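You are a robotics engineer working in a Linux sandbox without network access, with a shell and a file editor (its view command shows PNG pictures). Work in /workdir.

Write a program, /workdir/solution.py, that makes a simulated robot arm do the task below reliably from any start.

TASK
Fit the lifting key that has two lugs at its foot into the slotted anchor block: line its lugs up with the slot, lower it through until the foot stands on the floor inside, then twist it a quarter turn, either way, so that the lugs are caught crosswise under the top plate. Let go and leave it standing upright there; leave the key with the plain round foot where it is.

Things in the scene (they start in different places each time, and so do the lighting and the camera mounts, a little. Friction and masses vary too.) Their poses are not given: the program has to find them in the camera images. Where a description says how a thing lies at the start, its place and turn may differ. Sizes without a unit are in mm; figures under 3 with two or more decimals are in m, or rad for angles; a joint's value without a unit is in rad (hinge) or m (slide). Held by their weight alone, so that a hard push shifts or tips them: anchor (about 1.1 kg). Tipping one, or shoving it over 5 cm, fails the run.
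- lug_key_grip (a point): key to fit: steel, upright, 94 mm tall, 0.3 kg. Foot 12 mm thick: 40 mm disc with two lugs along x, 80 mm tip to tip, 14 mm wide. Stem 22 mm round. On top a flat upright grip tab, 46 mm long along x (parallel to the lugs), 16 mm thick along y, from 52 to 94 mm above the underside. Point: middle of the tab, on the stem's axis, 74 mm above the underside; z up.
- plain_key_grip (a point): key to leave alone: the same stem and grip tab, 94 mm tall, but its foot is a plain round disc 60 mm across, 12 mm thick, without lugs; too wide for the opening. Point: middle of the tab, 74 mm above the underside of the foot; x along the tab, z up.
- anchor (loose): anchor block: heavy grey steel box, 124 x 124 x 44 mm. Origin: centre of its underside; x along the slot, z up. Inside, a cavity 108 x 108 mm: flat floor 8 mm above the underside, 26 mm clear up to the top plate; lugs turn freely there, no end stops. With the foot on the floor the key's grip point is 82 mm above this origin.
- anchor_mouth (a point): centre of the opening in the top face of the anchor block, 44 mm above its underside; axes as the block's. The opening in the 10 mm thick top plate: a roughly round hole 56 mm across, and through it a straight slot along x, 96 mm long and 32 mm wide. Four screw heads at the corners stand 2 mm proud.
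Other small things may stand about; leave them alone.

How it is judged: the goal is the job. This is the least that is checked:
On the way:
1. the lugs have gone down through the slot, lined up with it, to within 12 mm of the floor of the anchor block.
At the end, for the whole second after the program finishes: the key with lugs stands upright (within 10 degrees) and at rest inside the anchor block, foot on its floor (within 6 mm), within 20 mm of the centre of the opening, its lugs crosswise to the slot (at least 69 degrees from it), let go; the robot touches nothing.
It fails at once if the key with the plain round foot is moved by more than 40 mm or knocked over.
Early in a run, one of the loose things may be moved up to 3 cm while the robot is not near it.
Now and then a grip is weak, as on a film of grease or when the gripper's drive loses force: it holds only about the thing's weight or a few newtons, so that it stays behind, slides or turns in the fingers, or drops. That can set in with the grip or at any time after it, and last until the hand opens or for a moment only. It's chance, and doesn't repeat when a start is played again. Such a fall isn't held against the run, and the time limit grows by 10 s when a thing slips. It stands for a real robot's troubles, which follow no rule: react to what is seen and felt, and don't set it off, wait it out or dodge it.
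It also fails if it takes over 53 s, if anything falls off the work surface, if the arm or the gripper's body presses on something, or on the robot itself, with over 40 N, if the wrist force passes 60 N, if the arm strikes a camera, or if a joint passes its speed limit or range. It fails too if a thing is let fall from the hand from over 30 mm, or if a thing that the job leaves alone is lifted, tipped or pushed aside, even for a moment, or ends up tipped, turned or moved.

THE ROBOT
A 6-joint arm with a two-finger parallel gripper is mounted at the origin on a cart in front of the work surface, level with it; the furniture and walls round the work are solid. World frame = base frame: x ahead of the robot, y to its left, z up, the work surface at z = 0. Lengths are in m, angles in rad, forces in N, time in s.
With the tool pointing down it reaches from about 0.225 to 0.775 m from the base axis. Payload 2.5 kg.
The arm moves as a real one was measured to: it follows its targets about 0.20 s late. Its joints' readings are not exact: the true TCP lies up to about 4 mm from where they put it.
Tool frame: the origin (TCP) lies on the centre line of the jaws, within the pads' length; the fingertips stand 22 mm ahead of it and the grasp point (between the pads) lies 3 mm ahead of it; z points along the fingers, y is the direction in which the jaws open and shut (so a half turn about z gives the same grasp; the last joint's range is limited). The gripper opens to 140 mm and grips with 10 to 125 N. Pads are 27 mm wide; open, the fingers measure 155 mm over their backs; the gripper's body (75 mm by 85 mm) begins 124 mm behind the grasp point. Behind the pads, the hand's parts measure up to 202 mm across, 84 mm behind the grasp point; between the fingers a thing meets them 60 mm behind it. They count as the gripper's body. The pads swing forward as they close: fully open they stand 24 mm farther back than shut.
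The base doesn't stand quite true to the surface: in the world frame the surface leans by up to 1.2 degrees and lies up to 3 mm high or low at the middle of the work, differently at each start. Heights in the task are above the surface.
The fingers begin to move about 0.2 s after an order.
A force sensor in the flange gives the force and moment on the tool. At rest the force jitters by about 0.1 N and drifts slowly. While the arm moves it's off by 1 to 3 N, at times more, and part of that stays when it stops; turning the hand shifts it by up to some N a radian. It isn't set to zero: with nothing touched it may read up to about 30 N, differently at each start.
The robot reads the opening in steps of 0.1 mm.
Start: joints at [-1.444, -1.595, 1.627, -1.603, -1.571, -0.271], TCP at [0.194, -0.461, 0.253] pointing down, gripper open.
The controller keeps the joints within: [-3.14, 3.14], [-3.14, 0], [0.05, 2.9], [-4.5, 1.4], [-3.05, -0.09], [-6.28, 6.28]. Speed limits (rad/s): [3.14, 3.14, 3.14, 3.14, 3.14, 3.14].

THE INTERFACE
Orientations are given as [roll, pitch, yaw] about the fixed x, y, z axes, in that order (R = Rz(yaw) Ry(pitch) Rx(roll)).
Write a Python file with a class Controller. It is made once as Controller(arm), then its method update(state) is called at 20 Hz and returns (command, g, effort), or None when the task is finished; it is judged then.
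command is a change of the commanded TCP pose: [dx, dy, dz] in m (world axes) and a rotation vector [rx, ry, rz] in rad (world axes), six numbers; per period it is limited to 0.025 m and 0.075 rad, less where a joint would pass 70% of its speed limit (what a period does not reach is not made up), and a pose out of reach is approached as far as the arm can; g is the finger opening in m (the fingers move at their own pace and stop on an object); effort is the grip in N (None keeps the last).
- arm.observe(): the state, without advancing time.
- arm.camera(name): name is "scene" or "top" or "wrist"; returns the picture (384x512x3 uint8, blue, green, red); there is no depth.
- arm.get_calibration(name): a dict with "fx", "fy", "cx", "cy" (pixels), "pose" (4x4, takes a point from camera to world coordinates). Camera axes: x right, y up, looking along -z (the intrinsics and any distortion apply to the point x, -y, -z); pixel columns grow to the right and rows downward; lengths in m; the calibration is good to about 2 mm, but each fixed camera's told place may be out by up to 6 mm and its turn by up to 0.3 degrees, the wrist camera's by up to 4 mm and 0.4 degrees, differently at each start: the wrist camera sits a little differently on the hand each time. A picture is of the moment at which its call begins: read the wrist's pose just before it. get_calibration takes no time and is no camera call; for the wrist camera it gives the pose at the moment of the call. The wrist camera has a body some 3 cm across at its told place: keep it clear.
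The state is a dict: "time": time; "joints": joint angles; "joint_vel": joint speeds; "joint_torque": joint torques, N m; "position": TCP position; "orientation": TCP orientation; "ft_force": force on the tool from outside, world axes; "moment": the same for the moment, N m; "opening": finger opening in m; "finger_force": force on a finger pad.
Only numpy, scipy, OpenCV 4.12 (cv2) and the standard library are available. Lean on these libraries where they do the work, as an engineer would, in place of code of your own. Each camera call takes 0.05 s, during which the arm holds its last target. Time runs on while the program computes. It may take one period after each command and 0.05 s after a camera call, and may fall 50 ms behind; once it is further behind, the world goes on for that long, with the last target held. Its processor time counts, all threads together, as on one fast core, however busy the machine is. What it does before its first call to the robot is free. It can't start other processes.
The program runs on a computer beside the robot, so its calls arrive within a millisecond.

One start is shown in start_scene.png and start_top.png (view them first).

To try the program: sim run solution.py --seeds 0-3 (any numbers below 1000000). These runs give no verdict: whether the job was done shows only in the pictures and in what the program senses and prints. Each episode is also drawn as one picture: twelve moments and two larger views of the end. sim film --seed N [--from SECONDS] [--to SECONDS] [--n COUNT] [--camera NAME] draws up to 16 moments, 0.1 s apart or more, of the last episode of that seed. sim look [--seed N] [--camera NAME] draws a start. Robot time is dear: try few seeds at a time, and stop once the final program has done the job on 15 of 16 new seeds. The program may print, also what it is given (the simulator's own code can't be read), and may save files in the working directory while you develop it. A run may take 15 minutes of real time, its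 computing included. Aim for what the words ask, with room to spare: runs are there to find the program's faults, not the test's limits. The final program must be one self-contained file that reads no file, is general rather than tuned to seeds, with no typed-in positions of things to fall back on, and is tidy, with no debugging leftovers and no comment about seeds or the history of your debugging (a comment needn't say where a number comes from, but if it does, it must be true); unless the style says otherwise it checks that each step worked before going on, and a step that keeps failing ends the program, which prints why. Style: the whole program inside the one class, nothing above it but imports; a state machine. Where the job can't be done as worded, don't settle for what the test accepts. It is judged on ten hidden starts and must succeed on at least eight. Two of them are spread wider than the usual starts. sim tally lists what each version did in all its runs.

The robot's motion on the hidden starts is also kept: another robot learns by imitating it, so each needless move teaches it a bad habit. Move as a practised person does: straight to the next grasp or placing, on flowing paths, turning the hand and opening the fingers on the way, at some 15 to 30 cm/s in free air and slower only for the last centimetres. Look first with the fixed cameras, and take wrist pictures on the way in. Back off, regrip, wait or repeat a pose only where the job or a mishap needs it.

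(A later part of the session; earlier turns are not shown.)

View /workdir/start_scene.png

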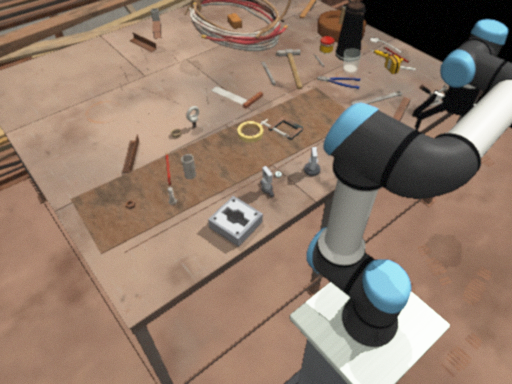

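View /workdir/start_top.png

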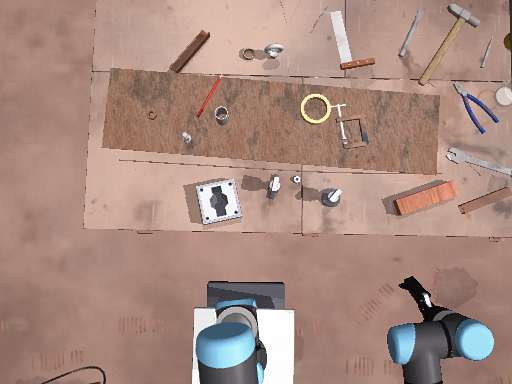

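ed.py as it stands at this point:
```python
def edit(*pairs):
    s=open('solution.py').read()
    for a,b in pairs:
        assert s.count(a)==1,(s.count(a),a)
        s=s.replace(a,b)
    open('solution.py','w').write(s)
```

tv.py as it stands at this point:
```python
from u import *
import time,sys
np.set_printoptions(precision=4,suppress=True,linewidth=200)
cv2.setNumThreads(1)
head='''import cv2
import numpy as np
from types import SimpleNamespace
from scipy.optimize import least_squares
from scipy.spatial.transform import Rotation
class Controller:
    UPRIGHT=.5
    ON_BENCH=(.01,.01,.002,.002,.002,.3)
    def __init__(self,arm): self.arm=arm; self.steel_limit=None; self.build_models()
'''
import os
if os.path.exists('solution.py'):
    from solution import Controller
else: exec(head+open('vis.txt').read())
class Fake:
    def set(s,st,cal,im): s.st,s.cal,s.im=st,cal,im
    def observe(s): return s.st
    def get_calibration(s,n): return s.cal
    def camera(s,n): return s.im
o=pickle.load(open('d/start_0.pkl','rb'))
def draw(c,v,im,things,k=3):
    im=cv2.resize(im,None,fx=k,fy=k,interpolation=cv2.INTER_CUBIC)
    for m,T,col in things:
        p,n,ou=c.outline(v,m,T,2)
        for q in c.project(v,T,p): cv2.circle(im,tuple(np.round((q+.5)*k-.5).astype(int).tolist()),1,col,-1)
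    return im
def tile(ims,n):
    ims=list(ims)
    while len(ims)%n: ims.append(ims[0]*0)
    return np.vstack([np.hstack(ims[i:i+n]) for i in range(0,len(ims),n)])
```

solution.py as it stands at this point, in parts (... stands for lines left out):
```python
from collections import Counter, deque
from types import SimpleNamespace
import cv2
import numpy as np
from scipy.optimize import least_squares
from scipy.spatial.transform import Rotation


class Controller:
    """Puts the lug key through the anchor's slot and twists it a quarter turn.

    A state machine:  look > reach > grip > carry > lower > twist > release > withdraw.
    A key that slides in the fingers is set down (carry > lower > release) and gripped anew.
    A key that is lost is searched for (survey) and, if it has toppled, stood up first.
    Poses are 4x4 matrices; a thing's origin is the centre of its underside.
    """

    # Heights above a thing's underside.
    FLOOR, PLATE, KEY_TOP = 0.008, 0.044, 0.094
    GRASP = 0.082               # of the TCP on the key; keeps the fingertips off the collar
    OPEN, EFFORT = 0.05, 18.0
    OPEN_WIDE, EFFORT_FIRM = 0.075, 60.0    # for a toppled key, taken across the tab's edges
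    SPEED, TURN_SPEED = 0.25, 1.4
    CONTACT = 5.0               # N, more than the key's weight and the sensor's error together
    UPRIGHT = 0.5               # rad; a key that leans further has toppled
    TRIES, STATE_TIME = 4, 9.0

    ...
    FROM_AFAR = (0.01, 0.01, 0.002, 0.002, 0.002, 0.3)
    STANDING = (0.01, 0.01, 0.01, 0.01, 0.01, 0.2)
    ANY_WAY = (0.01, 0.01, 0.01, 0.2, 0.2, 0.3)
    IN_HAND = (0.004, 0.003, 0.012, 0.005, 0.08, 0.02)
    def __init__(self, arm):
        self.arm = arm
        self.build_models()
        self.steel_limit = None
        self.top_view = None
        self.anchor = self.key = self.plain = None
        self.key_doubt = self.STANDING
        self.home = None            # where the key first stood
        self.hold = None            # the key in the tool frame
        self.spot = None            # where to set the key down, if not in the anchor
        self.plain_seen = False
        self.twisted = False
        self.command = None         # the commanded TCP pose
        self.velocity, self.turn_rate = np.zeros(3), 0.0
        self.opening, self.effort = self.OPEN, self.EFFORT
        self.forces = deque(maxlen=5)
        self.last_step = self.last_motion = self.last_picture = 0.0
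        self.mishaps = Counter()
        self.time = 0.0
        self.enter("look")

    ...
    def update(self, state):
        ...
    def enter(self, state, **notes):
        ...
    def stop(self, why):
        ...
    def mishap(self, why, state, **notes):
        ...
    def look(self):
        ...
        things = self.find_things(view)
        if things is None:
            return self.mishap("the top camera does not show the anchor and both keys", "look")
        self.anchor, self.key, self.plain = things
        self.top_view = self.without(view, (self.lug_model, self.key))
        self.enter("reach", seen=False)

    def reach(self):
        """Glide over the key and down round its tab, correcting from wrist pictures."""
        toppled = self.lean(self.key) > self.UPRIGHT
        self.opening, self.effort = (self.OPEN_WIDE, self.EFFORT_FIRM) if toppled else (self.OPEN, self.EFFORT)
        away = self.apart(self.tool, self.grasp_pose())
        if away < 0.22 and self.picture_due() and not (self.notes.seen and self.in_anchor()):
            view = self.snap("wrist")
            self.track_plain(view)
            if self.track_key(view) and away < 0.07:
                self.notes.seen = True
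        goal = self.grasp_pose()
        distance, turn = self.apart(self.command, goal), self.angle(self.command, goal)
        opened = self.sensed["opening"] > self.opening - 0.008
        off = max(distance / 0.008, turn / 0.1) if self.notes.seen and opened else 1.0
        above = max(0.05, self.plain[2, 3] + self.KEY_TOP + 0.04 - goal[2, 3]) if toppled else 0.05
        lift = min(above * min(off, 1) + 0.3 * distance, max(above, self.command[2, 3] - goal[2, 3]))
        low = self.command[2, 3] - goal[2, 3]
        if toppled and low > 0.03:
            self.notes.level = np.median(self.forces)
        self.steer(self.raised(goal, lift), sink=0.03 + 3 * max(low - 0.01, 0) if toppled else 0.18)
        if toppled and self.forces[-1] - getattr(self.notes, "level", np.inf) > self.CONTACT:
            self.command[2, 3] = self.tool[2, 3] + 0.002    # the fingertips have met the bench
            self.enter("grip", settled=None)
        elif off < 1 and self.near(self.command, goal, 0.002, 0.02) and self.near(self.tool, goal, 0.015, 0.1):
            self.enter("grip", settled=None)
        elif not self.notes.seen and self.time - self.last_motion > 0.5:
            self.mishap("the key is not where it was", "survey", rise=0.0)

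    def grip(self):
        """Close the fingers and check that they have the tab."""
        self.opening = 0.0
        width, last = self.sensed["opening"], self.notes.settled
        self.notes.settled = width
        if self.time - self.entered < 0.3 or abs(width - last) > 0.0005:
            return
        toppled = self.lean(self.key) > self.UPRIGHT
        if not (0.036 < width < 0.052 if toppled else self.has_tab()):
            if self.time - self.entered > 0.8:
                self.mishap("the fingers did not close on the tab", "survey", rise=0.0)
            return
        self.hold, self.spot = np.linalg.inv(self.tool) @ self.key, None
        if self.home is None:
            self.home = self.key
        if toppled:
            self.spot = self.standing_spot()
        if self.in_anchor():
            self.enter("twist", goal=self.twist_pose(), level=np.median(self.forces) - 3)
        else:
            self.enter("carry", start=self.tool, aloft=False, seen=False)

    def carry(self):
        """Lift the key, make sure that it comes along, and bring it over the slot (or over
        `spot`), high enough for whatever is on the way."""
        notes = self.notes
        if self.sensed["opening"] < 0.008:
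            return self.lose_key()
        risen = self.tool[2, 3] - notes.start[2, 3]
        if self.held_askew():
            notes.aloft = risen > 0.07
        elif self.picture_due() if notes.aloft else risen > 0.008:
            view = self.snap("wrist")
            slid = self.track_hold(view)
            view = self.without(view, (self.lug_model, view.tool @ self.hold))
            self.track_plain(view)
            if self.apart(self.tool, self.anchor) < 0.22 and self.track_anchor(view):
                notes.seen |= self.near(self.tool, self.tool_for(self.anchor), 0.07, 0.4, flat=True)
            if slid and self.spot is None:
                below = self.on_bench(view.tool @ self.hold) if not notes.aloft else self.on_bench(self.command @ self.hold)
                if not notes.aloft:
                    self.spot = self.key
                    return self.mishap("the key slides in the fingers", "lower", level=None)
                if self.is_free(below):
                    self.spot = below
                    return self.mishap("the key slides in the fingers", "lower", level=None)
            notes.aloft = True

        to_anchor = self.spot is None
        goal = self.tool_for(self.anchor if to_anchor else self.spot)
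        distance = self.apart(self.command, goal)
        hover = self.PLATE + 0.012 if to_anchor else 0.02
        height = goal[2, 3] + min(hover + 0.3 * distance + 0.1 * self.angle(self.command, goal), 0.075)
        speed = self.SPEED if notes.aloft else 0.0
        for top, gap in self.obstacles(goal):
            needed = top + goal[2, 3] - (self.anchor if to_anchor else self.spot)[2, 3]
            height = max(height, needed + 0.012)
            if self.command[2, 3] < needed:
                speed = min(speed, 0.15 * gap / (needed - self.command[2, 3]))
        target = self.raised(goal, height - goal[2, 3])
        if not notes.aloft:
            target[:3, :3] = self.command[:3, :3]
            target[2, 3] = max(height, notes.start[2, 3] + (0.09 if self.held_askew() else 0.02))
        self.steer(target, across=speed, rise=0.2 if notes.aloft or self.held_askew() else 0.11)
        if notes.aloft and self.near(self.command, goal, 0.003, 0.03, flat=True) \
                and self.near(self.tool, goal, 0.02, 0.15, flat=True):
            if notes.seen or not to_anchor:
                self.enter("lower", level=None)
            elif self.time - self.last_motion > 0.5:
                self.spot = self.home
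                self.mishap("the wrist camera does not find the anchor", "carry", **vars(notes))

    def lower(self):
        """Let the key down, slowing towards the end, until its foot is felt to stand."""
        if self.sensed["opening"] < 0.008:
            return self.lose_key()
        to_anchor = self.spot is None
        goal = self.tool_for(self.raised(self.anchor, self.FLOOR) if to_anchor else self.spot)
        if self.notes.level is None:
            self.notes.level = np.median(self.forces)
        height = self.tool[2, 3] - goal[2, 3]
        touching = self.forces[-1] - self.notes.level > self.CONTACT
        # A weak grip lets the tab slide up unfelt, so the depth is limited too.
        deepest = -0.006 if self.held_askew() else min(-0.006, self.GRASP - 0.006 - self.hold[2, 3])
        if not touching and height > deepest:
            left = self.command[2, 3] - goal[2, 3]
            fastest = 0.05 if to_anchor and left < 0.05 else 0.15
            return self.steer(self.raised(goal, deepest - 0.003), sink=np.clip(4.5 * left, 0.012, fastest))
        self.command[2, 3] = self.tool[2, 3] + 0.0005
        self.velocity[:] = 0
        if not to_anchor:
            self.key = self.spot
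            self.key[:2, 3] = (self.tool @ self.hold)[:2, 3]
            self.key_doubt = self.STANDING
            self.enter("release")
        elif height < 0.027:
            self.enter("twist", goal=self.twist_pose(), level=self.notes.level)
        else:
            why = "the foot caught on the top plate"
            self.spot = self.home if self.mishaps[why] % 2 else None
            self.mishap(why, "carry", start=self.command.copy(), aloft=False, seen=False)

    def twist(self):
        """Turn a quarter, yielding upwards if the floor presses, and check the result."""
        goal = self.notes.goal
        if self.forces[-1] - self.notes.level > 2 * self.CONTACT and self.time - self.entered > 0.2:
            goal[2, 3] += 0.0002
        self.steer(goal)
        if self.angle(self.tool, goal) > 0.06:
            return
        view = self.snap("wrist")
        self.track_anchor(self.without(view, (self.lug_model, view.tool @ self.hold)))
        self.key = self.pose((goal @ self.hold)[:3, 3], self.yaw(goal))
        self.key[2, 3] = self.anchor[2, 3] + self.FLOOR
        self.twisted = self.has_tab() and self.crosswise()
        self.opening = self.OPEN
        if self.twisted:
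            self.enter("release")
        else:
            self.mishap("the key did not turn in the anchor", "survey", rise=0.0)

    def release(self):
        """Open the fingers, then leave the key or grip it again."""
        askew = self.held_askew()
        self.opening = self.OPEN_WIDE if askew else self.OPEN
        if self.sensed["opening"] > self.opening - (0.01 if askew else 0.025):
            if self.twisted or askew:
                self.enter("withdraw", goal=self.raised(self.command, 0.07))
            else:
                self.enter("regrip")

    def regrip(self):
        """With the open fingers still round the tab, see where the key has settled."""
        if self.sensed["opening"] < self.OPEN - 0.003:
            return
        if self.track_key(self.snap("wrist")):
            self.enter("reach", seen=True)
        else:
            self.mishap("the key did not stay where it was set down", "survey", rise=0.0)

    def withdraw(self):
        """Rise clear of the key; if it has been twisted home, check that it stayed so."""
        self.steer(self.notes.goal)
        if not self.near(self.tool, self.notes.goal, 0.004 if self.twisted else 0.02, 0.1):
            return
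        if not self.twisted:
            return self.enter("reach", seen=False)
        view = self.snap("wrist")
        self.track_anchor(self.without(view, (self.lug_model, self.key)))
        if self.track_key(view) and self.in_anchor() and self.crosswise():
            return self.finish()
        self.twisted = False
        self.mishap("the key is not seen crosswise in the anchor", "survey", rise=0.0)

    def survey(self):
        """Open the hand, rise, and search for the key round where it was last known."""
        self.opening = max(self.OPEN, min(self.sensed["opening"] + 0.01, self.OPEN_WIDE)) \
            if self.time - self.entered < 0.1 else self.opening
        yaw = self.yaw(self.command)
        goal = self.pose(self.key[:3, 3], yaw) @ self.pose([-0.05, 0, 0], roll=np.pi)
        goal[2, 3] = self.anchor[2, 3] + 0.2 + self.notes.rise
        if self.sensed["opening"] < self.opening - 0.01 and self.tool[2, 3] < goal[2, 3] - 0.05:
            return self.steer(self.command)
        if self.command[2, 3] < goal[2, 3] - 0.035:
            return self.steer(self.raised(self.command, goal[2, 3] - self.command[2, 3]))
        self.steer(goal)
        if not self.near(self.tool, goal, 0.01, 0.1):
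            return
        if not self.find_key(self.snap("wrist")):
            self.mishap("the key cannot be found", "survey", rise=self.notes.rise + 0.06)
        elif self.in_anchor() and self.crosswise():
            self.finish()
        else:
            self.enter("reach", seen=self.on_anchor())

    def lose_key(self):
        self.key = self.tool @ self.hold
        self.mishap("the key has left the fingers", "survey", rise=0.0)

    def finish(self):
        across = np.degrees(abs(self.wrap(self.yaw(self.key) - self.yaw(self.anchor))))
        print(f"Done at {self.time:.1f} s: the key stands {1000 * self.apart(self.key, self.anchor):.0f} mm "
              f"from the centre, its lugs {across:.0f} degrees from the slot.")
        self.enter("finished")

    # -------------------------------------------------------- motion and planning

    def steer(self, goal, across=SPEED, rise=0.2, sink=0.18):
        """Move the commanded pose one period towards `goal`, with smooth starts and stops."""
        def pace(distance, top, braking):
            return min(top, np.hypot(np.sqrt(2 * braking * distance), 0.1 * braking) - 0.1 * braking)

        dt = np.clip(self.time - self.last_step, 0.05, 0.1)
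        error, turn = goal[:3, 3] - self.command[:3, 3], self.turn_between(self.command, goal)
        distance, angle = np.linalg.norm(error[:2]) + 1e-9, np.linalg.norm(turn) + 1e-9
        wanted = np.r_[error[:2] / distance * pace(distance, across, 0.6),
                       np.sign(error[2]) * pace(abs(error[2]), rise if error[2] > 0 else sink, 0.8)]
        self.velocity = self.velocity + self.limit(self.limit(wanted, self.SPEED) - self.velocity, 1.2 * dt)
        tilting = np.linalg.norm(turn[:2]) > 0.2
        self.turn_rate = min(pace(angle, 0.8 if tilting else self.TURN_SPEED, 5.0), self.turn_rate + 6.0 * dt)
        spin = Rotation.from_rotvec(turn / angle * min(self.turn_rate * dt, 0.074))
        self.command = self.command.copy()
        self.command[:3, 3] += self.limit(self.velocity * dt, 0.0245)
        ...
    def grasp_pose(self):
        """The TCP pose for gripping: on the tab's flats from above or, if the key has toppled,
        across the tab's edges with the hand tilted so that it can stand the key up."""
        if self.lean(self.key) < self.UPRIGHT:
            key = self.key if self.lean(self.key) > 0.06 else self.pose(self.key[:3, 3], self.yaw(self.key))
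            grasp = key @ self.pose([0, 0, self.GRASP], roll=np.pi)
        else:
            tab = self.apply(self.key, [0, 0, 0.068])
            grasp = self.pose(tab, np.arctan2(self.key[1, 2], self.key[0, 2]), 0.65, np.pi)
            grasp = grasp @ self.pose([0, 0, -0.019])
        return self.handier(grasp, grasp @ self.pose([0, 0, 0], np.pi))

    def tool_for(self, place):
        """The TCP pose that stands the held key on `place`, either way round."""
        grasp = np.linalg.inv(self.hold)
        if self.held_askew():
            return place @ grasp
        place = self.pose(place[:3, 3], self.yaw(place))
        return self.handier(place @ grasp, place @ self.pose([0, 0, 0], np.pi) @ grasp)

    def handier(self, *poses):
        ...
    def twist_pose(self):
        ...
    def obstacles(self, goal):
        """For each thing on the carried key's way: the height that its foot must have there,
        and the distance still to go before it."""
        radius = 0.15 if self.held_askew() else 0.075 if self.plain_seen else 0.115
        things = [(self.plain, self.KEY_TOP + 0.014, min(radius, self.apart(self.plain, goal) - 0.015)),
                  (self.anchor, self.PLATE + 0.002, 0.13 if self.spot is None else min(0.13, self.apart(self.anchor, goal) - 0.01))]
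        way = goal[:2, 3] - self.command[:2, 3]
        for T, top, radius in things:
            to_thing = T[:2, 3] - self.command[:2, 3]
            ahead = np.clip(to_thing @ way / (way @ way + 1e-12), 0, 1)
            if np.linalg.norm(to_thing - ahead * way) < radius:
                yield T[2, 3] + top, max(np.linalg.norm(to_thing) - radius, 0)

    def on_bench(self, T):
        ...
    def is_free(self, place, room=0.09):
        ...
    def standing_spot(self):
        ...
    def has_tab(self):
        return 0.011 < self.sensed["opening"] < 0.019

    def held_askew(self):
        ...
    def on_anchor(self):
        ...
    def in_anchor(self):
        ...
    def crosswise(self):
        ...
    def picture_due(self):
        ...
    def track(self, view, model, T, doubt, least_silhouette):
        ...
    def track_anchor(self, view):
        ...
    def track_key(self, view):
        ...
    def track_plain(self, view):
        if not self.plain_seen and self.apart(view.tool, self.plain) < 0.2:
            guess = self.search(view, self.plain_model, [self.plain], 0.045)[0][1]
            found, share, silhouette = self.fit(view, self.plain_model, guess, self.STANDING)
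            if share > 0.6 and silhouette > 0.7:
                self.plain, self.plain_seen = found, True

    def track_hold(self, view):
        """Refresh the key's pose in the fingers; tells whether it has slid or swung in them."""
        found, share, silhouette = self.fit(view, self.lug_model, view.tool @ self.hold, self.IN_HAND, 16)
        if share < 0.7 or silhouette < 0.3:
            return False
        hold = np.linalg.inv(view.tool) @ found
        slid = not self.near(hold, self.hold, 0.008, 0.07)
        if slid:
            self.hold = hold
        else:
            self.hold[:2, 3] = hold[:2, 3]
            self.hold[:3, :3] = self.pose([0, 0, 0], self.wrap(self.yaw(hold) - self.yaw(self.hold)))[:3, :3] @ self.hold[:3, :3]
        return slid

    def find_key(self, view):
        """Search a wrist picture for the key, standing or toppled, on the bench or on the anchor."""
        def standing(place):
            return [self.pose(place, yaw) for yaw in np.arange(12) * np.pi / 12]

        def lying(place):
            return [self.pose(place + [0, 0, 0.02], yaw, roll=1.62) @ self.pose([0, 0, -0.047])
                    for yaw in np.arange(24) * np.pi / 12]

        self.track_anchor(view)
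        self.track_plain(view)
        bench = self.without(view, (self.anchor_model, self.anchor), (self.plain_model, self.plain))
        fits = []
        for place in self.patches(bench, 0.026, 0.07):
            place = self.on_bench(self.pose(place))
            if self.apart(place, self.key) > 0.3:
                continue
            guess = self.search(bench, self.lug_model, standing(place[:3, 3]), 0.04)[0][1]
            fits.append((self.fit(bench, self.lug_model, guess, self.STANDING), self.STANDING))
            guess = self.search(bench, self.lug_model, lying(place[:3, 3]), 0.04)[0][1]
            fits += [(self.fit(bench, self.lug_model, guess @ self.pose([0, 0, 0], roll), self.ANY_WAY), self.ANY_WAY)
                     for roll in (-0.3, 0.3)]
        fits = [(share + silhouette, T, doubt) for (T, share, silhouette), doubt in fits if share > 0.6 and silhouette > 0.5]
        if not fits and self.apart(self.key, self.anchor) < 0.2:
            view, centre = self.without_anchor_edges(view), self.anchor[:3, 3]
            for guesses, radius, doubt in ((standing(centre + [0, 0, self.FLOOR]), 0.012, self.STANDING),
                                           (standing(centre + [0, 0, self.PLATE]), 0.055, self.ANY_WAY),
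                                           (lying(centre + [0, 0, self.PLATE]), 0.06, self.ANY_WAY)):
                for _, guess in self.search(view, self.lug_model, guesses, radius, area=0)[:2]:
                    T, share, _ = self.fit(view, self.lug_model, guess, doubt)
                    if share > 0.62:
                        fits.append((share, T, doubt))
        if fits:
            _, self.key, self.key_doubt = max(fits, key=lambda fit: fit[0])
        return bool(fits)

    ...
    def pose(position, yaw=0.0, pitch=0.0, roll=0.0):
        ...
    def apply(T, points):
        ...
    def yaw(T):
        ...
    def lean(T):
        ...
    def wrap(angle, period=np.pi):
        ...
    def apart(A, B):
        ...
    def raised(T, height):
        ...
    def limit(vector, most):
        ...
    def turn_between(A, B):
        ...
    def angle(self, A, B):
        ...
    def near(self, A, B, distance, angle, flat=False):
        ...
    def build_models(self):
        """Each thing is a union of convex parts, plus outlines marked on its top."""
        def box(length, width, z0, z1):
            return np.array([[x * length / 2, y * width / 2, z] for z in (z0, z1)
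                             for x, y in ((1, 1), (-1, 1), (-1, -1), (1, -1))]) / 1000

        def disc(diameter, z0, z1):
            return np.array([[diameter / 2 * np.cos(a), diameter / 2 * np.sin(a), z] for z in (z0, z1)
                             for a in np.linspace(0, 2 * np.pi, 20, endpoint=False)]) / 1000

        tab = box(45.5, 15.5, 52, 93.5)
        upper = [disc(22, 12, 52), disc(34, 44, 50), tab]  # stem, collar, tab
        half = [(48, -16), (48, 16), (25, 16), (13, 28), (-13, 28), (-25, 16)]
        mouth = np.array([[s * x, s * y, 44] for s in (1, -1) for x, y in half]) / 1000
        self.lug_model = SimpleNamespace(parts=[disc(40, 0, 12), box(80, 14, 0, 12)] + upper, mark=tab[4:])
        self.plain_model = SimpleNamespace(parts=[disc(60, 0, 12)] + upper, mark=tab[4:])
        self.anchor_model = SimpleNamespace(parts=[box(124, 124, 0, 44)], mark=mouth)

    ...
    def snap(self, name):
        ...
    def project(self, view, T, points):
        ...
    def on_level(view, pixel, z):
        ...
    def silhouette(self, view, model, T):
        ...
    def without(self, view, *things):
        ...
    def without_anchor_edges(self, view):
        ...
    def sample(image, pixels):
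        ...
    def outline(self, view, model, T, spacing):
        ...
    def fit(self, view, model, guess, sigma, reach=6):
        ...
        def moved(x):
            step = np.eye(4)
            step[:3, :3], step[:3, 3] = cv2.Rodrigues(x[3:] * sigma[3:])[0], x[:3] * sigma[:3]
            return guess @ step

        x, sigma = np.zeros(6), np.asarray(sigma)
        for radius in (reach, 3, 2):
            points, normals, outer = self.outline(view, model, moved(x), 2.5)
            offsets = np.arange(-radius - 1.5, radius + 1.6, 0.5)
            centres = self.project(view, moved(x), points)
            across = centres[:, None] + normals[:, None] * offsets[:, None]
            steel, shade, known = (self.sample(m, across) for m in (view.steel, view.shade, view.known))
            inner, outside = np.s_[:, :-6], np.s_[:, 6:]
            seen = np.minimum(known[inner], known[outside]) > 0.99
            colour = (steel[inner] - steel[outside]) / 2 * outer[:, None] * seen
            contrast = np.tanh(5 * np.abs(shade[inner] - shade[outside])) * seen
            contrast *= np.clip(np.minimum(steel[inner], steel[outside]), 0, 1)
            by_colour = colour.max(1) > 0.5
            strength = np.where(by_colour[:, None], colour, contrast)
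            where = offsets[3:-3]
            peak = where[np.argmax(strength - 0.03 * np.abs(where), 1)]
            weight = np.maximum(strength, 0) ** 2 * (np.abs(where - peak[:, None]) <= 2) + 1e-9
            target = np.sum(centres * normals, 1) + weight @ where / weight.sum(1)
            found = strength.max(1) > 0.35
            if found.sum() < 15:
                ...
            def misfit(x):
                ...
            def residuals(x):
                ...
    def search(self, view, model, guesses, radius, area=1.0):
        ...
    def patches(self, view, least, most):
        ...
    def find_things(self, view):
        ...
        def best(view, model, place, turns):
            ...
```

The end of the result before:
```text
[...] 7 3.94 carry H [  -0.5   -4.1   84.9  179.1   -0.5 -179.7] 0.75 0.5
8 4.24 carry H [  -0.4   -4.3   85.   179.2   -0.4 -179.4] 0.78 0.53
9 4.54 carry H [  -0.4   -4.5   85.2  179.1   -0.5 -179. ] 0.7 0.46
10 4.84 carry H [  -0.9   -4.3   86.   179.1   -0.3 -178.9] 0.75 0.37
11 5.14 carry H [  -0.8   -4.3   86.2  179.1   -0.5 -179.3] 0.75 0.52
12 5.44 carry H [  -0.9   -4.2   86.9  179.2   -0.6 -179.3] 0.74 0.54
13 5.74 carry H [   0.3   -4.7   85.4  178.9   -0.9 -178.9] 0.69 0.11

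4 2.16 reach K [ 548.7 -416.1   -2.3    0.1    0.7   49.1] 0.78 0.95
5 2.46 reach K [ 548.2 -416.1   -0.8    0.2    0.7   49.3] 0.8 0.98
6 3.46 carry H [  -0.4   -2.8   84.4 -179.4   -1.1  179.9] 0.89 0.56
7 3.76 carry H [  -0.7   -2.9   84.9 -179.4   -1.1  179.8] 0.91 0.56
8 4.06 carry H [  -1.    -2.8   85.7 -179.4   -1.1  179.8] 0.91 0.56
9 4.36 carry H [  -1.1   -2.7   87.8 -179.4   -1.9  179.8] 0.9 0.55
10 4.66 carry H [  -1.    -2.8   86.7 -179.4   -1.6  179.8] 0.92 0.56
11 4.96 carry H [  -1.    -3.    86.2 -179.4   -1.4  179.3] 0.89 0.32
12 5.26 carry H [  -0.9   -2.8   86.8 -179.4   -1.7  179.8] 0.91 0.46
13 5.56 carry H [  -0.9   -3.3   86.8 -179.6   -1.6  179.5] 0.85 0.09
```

```bash
cd /workdir; python3 - <<'E'
from ed import edit
edit(("""            found = strength.max(1) > 0.35
""","""            # Blur shifts a colour edge towards its darker side.
            at = np.arange(len(points)), np.argmax(strength, 1)
            target += by_colour * (self.B0 + self.B1 * (shade[outside][at] - shade[inner][at]))
            found = strength.max(1) > 0.35
"""),("    TRIES,","    B0, B1 = 0, 0\n    TRIES,"))
E
cat > t4.py <<'E'
from tv import *
import glob
D=[]
for f in sorted(glob.glob('d/r_*.pkl')):
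    log,pics,fits=pickle.load(open(f,'rb'))
    a=Fake();c=Controller(a);a.set(*pics[0][:3]);c.snap('top');V=[];H=[]
    for p in pics[1:]:
        a.set(*p[:3])
        if p[4]=='reach' and not H: V.append((c.snap('wrist'),p[5][1]))
        elif p[4]=='carry' and not H: H.append(c.snap('wrist'))
        else: break
    D.append((V[-4:],H))
for tabs in (0,.6,1.2):
 for B0,B1 in((0,0),(0,.5),(0,.8),(.3,.5),(.3,0)):
    c.build_models();t=c.lug_model.parts[-1];t[:,0]-=np.sign(t[:,0])*tabs/2000;t[4:,2]-=tabs/2000
    c.B0,c.B1=B0,B1;R=[];HH=[]
    for V,H in D:
        r=[c.fit(v,c.lug_model,c.pose(V[-1][1][:3,3],c.yaw(K)),(.01,.01,.03,.01,.01,.2)) for v,K in V];z=np.array([x[0][2,3] for x in r])*1000
        R.append(np.r_[z[:-1]-z[-1],z[-1],r[-1][1]])
    R=np.array(R);print(tabs,B0,B1,R.mean(0).round(2),R.std(0).round(2))
E
python3 t4.py
```

```text
0 0 0 [-12.04  -0.57   0.55  -4.97   0.79] [13.19  1.63  0.66  5.21  0.06]
0 0 0.5 [-11.35  -0.54   0.22  -4.97   0.79] [13.94  1.55  0.64  5.28  0.05]
0 0 0.8 [-10.87  -0.37   0.11  -5.02   0.79] [14.1   2.    0.6   5.27  0.05]
0 0.3 0.5 [-11.18   0.32   0.96  -2.17   0.79] [15.21  1.96  0.74  5.1   0.05]
0 0.3 0 [-12.16   0.09   1.25  -2.2    0.79] [15.14  1.89  0.8   5.14  0.05]
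0.6 0 0 [-12.96  -0.79   0.55  -4.1    0.8 ] [15.31  1.31  0.82  5.25  0.05]
0.6 0 0.5 [-11.71  -0.67   0.25  -4.11   0.8 ] [14.97  1.27  0.6   5.21  0.05]
0.6 0 0.8 [-10.7   -0.45   0.12  -4.15   0.79] [14.35  1.7   0.6   5.27  0.05]
0.6 0.3 0.5 [-10.98   0.31   0.8   -1.32   0.79] [15.62  1.62  0.7   5.03  0.05]
0.6 0.3 0 [-12.64   0.09   1.1   -1.31   0.79] [16.46  1.57  0.93  5.03  0.05]
1.2 0 0 [-12.22  -0.86   0.53  -3.34   0.8 ] [14.82  1.46  0.96  5.25  0.05]
1.2 0 0.5 [-11.7   -0.64   0.29  -3.38   0.8 ] [15.88  1.3   0.68  5.22  0.05]
1.2 0 0.8 [-10.97  -0.39   0.15  -3.41   0.8 ] [15.83  1.54  0.52  5.21  0.05]
1.2 0.3 0.5 [-10.71   0.29   0.85  -0.54   0.79] [15.95  1.43  0.66  4.97  0.05]
1.2 0.3 0 [-12.48  -0.07   1.16  -0.57   0.79] [16.7   1.47  0.88  5.06  0.05]
```

```bash
cd /workdir; python3 - <<'E'
from ed import edit
edit(("""            # Blur shifts a colour edge towards its darker side.
            at = np.arange(len(points)), np.argmax(strength, 1)
            target += by_colour * (self.B0 + self.B1 * (shade[outside][at] - shade[inner][at]))
""",""),("    B0, B1 = 0, 0\n",""),
("        tab = box(45.5, 15.5, 52, 93.5)\n","        # The keys' edges are rounded, so they show a little under their nominal size.\n        tab = box(44.8, 15.2, 52, 93.2)\n"),
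("[disc(40, 0, 12), box(80, 14, 0, 12)]","[disc(39.6, 0, 12), box(79.4, 13.4, 0, 12)]"),
("    GRASP = 0.082               # of the TCP on the key; keeps the fingertips off the collar\n","    GRASP = 0.087               # of the TCP on the key; keeps the fingertips above the stem\n"),
("    ANY_WAY =","    SEATED = (0.008, 0.008, 0.001, 0.005, 0.005, 0.2)\n    ANY_WAY ="),
("look > reach > grip > carry >","look > reach > grip > lift > carry >"),
("is set down (carry > lower > release) and gripped anew.","is set down (lower > release > regrip) and gripped anew."),
("        self.plain_seen = False\n","        self.grasp_height = self.GRASP\n        self.plain_seen = False\n"),
("        self.forces = deque(maxlen=5)\n","        self.forces, self.squeezes = deque(maxlen=5), deque(maxlen=5)\n"),
("""        resting = ""","""        self.squeezes.append(state["finger_force"])\n        resting = """),
)
s=open('solution.py').read()
a=s.index("    def reach(self):");b=s.index("    def finish(self):")
s=s[:a]+'''    def reach(self):
        """Glide over the key and down round its tab, correcting from wrist pictures."""
        notes, toppled = self.notes, self.toppled()
        self.opening, self.effort = (self.OPEN_WIDE, self.EFFORT_FIRM) if toppled else (self.OPEN, self.EFFORT)
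        goal = self.grasp_pose()
        away, high = self.apart(self.tool, goal), self.tool[2, 3] - goal[2, 3] > 0.04
        if away < 0.22 and self.picture_due() and (high or not (toppled or self.on_anchor())):
            view = self.snap("wrist")
            self.track_plain(view)
            found = self.track_key(view)
            if away < 0.07 and (found or (high and not toppled and not self.on_anchor())):
                notes.seen = found
            goal = self.grasp_pose()
        if toppled and self.hand_room(goal) < 0:
            return self.stop("the toppled key lies too close to another thing to be picked up")

        # The target height is a funnel that lets the fingers down only as they come into line.
        distance, height = self.apart(self.command, goal), self.command[2, 3] - goal[2, 3]
        ready = notes.seen and self.sensed["opening"] > self.opening - 0.008
        off = max(distance / 0.008, self.angle(self.command, goal) / 0.1) if ready else 1.0
        hover = max(0.05, self.plain[2, 3] + self.KEY_TOP + 0.045 - goal[2, 3])
        funnel = min(hover * min(off, 1) + 0.3 * distance, max(hover, height))
        self.steer(self.raised(goal, funnel), sink=np.clip(4 * height, 0.02, 0.18) if toppled else 0.18)
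        if not toppled or height > 0.02:
            notes.level = np.median(self.forces)
        if toppled and self.forces[-1] - getattr(notes, "level", np.inf) > self.CONTACT:
            self.command[2, 3] = self.tool[2, 3] + 0.003    # the fingertips have met the bench
            self.enter("grip", width=np.inf)
        elif off < 1 and self.near(self.command, goal, 0.002, 0.02) \\
                and self.near(self.tool, goal, 0.003 if toppled else 0.015, 0.1):
            self.enter("grip", width=np.inf)
        elif not notes.seen and self.time - self.last_motion > 0.5:
            self.mishap("the key is not where it was", "survey", attempt=0)

    def grip(self):
        """Close the fingers and check that they have the tab."""
        self.opening = 0.0
        width, previous = self.sensed["opening"], self.notes.width
        self.notes.width = width
        if self.time - self.entered < 0.3 or abs(width - previous) > 0.0005:
            return
        if not (0.036 < width < 0.053 if self.toppled() else self.has_tab()):
            if self.time - self.entered > 0.7:
                if width > 0.016 and not self.toppled():    # on the stem or the collar
                    self.grasp_height = min(self.grasp_height + 0.005, self.GRASP + 0.01)
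                self.mishap("the fingers did not close on the tab", "regrip")
            return
        self.hold = np.linalg.inv(self.tool) @ self.key
        if self.home is None:
            self.home = self.key
        self.spot = self.standing_spot() if self.toppled() else None
        if self.in_anchor():
            self.enter("twist", goal=self.twist_pose(), level=np.median(self.forces))
        else:
            self.enter("lift", start=self.tool, pictured=False)

    def lift(self):
        """Start straight up, and see that the key comes along before moving sideways."""
        if self.hand_empty():
            return self.lose_key()
        risen = self.tool[2, 3] - self.notes.start[2, 3]
        if self.held_askew():
            if risen > 0.06:
                self.enter("carry", seen=False)
        elif not self.notes.pictured:
            self.track_hold(self.snap("wrist"), 0.0)
            self.notes.pictured = True
        elif risen > 0.007:
            if self.track_hold(self.snap("wrist"), 0.0045) and not self.on_anchor():
                self.spot = self.key
                return self.mishap("the key stays behind in the fingers", "lower", level=None)
            self.enter("carry", seen=False)
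        self.steer(self.raised(self.command, 0.05), rise=0.16 if self.held_askew() else 0.1)

    def carry(self):
        """Bring the key over the slot (or over `spot`), high enough for whatever is on the way."""
        if self.hand_empty():
            return self.lose_key()
        if self.picture_due() and not self.held_askew():
            view = self.snap("wrist")
            if self.track_hold(view, 0.008):
                below = self.on_bench(self.pose(0.12 * self.velocity) @ self.command @ self.hold)
                if self.is_free(below):
                    self.spot = below
                    return self.mishap("the key slides in the fingers", "lower", level=None)
            view = self.without(view, (self.lug_model, view.tool @ self.hold))
            self.track_plain(view)
            if self.apart(self.tool, self.anchor) < 0.22 and self.track_anchor(view):
                self.notes.seen |= self.near(self.tool, self.tool_for(self.anchor), 0.08, 0.4, flat=True)

        place, hover = (self.anchor, self.PLATE + 0.012) if self.spot is None else (self.spot, 0.02)
        goal = self.tool_for(place)
        foot = self.command[2, 3] - goal[2, 3]      # heights here are the foot's, above `place`
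        height = min(hover + 0.3 * self.apart(self.command, goal) + 0.1 * self.angle(self.command, goal), 0.075)
        speed = self.SPEED
        for top, gap in self.obstacles(goal):
            top -= place[2, 3]
            height = max(height, top + 0.01)
            if foot < top:
                speed = min(speed, 0.15 * gap / (top - foot))
        target = self.raised(goal, height)
        if speed == 0:
            target[:3, :3] = self.command[:3, :3]
        self.steer(target, across=speed)
        if foot > hover - 0.003 and self.near(self.command, goal, 0.003, 0.03, flat=True) \\
                and self.near(self.tool, goal, 0.02, 0.15, flat=True):
            if self.notes.seen or self.spot is not None:
                self.enter("lower", level=None)
            elif self.time - self.last_motion > 0.5:
                self.spot = self.home
                self.mishap("the wrist camera does not find the anchor", "carry", seen=False)

    def lower(self):
        """Let the key down, slowing towards the end, until its foot is felt to stand."""
        if self.hand_empty():
            return self.lose_key()
        to_anchor = self.spot is None
        goal = self.tool_for(self.raised(self.anchor, self.FLOOR) if to_anchor else self.spot)
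        if self.notes.level is None:
            self.notes.level = np.median(self.forces)
        push, height = self.forces[-1] - self.notes.level, self.tool[2, 3] - goal[2, 3]
        left = self.command[2, 3] - goal[2, 3]
        # A weak grip lets the tab slide up unfelt, so the depth is limited too.
        deepest = -0.008 if self.held_askew() else min(-0.006, self.grasp_height - 0.006 - self.hold[2, 3])
        if height > deepest and (push < self.CONTACT or (not to_anchor and height > 0.04)):
            fastest = 0.025 if push > 2 and to_anchor else 0.05 if to_anchor and left < 0.05 else 0.15
            slowest = 0.012 if left > -0.006 else 0.025
            return self.steer(self.raised(goal, deepest - 0.003), sink=np.clip(4.5 * left, slowest, fastest))
        self.command[2, 3] = self.tool[2, 3] + 0.0005
        if not to_anchor:
            foot = self.tool @ self.hold
            self.key = self.pose([foot[0, 3], foot[1, 3], self.spot[2, 3]], self.yaw(foot))
            self.key_doubt = self.STANDING
            self.enter("release")
        elif height < 0.027:
            self.enter("twist", goal=self.twist_pose(), level=self.notes.level)
        else:
            why = "the foot caught on the top plate"
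            self.spot = self.home if self.mishaps[why] % 2 else None    # every other time, grip anew
            self.mishap(why, "carry", seen=False)

    def twist(self):
        """Turn a quarter, yielding upwards if the floor presses, and check the result."""
        goal = self.notes.goal
        if self.forces[-1] - self.notes.level > 2 * self.CONTACT and self.time - self.entered > 0.25:
            goal[2, 3] += 0.0002
        foot = self.tool @ self.hold
        self.key = self.pose([foot[0, 3], foot[1, 3], self.anchor[2, 3] + self.FLOOR], self.yaw(foot))
        self.key_doubt = self.SEATED
        if self.hand_empty():
            return self.mishap("the key has left the fingers", "regrip")
        self.steer(goal)
        if self.angle(self.tool, goal) > 0.06:
            return
        self.track_anchor(self.without(self.snap("wrist"), (self.lug_model, foot)))
        self.twisted = self.has_tab() and self.crosswise()
        self.opening = self.OPEN
        if self.twisted:
            self.enter("release")
        else:
            self.mishap("the key did not turn in the anchor", "regrip")

    def release(self):
        """Open the fingers, then leave the key or grip it again."""
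        askew = self.held_askew()
        self.opening = self.OPEN_WIDE if askew else self.OPEN
        if self.sensed["opening"] > self.opening - (0.01 if askew else 0.025):
            if self.twisted or askew:
                self.enter("withdraw", goal=self.raised(self.command, 0.07))
            else:
                self.enter("regrip")

    def withdraw(self):
        """Rise clear of the key; if it has been twisted home, check that it stayed so."""
        self.steer(self.notes.goal)
        if not self.near(self.tool, self.notes.goal, 0.004 if self.twisted else 0.03, 0.1):
            return
        if not self.twisted:
            return self.enter("reach", seen=False)
        view = self.snap("wrist")
        self.track_anchor(self.without(view, (self.lug_model, self.key)))
        if self.track_key(view) and self.in_anchor() and self.crosswise():
            return self.finish()
        self.twisted = False
        self.mishap("the key is not seen crosswise in the anchor", "survey", attempt=0)

    def regrip(self):
        """Open the fingers and look whether the key stands where it is thought to."""
        self.opening = self.OPEN_WIDE if self.toppled() else self.OPEN
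        self.steer(self.command)
        if self.sensed["opening"] < self.opening - 0.003:
            return
        if not self.toppled() and self.track_key(self.snap("wrist")):
            self.enter("reach", seen=True)
        else:
            self.enter("survey", attempt=0)

    def survey(self):
        """Rise and search for the key round where it was last known; failing that, from higher
        up and further back along the way it came."""
        attempt, centre, yaw = self.notes.attempt, self.key[:3, 3], self.yaw(self.command)
        if attempt and self.home is not None:
            centre = centre + self.limit(self.home[:3, 3] - centre, 0.08 * attempt)
            yaw += self.wrap(np.arctan2(centre[1], centre[0]) - yaw)
        goal = self.pose(centre, yaw) @ self.pose([-0.05, 0, 0], roll=np.pi)
        goal[2, 3] = self.anchor[2, 3] + 0.2 + 0.04 * attempt
        below = goal[2, 3] - self.command[2, 3]
        self.steer(self.raised(self.command, below) if below > 0.05 + 0.04 * attempt else goal)
        if not self.near(self.tool, goal, 0.01, 0.1):
            return
        if not self.find_key(self.snap("wrist")):
            self.mishap("the key cannot be found", "survey", attempt=attempt + 1)
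        elif self.in_anchor() and self.crosswise():
            self.finish()
        else:
            self.enter("reach", seen=self.on_anchor() or self.toppled())

    def lose_key(self):
        """Take the key to be standing below the hand, and go and check."""
        self.key, self.key_doubt = self.on_bench(self.tool @ self.hold), self.STANDING
        if self.apart(self.key, self.anchor) < 0.015:
            self.key[2, 3], self.key_doubt = self.anchor[2, 3] + self.FLOOR, self.SEATED
        self.opening = self.OPEN
        self.mishap("the key has left the fingers", "regrip")

'''+s[b:]
open('solution.py','w').write(s)
a=s.index("        if self.lean(self.key) < self.UPRIGHT:\n            key =");b=s.index("        return self.handier(grasp, grasp")
c=s.index("    def track_hold(");d=s.index("    def find_key(")
edit((s[a:b],'''        if self.toppled():
            tab = self.apply(self.key, [0, 0, 0.068])
            tab[2] = max(tab[2], self.on_bench(self.key)[2, 3] + 0.014)
            for tilt in (0.65, 0.35):
                grasp = self.pose(tab, np.arctan2(self.key[1, 2], self.key[0, 2]), tilt, np.pi) @ self.pose([0, 0, -0.019])
                if self.hand_room(grasp) > 0.005:
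                    break
        else:
            key = self.key if self.lean(self.key) > 0.06 else self.pose(self.key[:3, 3], self.yaw(self.key))
            grasp = key @ self.pose([0, 0, self.grasp_height], roll=np.pi)
'''),
("    def tool_for(",'''    def hand_room(self, T):
        """The least distance from the wide-open fingers at T to the plain key and the anchor."""
        fingers = self.apply(T, [[x, y * (0.05 + 0.45 * max(back - 0.02, 0)), -back] for x in (-0.014, 0.014)
                                 for y in (-1, -0.7, 0.7, 1) for back in np.linspace(-0.022, 0.098, 7)])
        plain = self.apply(np.linalg.inv(self.plain), fingers)
        anchor = self.apply(np.linalg.inv(self.anchor), fingers)
        return min(np.maximum(np.linalg.norm(plain[:, :2], axis=1) - 0.03, plain[:, 2] - self.KEY_TOP).min(),
                   np.maximum(np.abs(anchor[:, :2]).max(1) - 0.062, anchor[:, 2] - self.PLATE).min())

    def tool_for('''),
(s[c:d],'''    def track_hold(self, view, play):
        """Refresh the key's pose in the fingers; tells whether it has slid by more than `play`,
        or swung. Less than that is taken for noise, except across the fingers' length."""
        found, share, silhouette = self.fit(view, self.lug_model, view.tool @ self.hold, self.IN_HAND, 16)
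        if share < 0.45 or silhouette < 0.3:
            return False
        hold = np.linalg.inv(view.tool) @ found
        slid = not self.near(hold, self.hold, play, 0.07)
        if slid:
            self.hold = hold
        else:
            self.hold[:2, 3] = hold[:2, 3]
        return slid

'''),
("""        return 0.011 < self.sensed["opening"] < 0.019
""","""        return 0.012 < self.sensed["opening"] < 0.0175

    def hand_empty(self):
        return self.sensed["opening"] < 0.012 or max(self.squeezes) < 0.3

    def toppled(self):
        return self.lean(self.key) > self.UPRIGHT
"""),
("0.012, self.STANDING),","0.012, self.SEATED),"),("if share > 0.62:","if share > 0.68:"),
("            if self.apart(place, self.key) > 0.3:\n                continue\n",""),
("0.13 if self.spot is None else min(0.13, self.apart(self.anchor, goal) - 0.01))]","0.13 if self.spot is None else min(0.13, self.apart(self.anchor, goal) - 0.01))]"),
("self.PLATE + 0.002","self.PLATE + 0.003"),
)
E
python3 mkdev.py f; echo stay > mode; sim run dev.py --seeds 3; echo blip 0.3 > mode;  sim run dev.py --seeds 5; echo drop 0.3 > mode;  sim run dev.py --seeds 5; echo slot 0 > mode; sim run dev.py --seeds 4
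```

```text
seed 3: ran (30.64 s, 2.04 s of it while the program computed)
  peaks (forces smoothed over 0.04 s; joint_speed as a share of its limit): {'wrist_N': 14.74, 'joint_speed': 0.44}
  printed:
      > grip 2.86;  > lift 3.31;3.7 s: the key stays behind in the fingers.
      > lower 3.71;  > release 4.06;  > regrip 4.41;  > reach 4.51;  > grip 4.86;  > lift 5.31;  > carry 5.71;FAULT stay 5.71
    6.0 s: the key slides in the fingers.
      > lower 6.01;6.2 s: the key has left the fingers.
      > regrip 6.21;  > survey 6.61;  > reach 7.41;  > grip 12.79;  > lift 13.24;  > carry 13.94;  > lower 16.39;  > release 16.94;  > withdraw 17.34;  > reach 17.89;  > grip 20.79;  > lift 21.24;  > carry 21.64;  > lower 23.29;  > twist 24.94;  > release 26.59;  > withdraw 26.84;27.7 s: the key is not seen crosswise in the anchor.
      > survey 27.74;Done at 28.5 s: the key stands 3 mm from the centre, its lugs 89 degrees from the slot.
      > finished 28.49
    rec 4080
seed 3 drawn, picture: /workdir/pics/film_16_3.png
1 run
seed 5: stopped at 3.88 s: the program stopped with an error, or used up its computing time (3.88 s, 0.23 s of it while the program computed)
  peaks (forces smoothed over 0.04 s; joint_speed as a share of its limit): {'wrist_N': 6.32, 'joint_speed': 0.29}
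  printed:
    Traceback (most recent call last):
      File "/workdir/dev.py", line 838, in update
        if FAULT: exec(open('/workdir/fault.py').read(),globals(),loc:={'s':s,'st':st,'r':r});r=loc['r']
                  ~~~~^^^^^^^^^^^^^^^^^^^^^^^^^^^^^^^^^^^^^^^^^^^^^^^^^^^^^^^^^^^^^^^^^^^^^^^
      File "<string>", line 8, in <module>
    AttributeError: 'types.SimpleNamespace' object has no attribute 'aloft'
      > grip 3.02;  > lift 3.48;  > carry 3.88;
seed 5 drawn, picture: /workdir/pics/film_17_5.png
1 run
seed 5: stopped at 3.83 s: the program stopped with an error, or used up its computing time (3.83 s, 0.17 s of it while the program computed)
  peaks (forces smoothed over 0.04 s; joint_speed as a share of its limit): {'wrist_N': 6.21, 'joint_speed': 0.29}
  printed:
    Traceback (most recent call last):
      File "/workdir/dev.py", line 838, in update
        if FAULT: exec(open('/workdir/fault.py').read(),globals(),loc:={'s':s,'st':st,'r':r});r=loc['r']
                  ~~~~^^^^^^^^^^^^^^^^^^^^^^^^^^^^^^^^^^^^^^^^^^^^^^^^^^^^^^^^^^^^^^^^^^^^^^^
      File "<string>", line 8, in <module>
    AttributeError: 'types.SimpleNamespace' object has no attribute 'aloft'
      > grip 2.98;  > lift 3.42;  > carry 3.82;
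seed 5 drawn, picture: /workdir/pics/film_18_5.png
1 run
seed 4: ran (13.31 s, 0.56 s of it while the program computed)
  peaks (forces smoothed over 0.04 s; joint_speed as a share of its limit): {'wrist_N': 5.52, 'joint_speed': 0.44}
  printed:
      > grip 3.21;  > lift 3.66;  > carry 4.06;  > lower 5.41;FAULT slot 5.46
    5.9 s: the key has left the fingers.
      > regrip 5.91;  > survey 6.36;  > reach 7.26;  > grip 8.61;  > twist 9.06;  > release 10.86;  > withdraw 11.11;Done at 12.0 s: the key stands 14 mm from the centre, its lugs 87 degrees from the slot.
      > finished 12.01
    rec 7865
seed 4 drawn, picture: /workdir/pics/film_19_4.png
1 run
```

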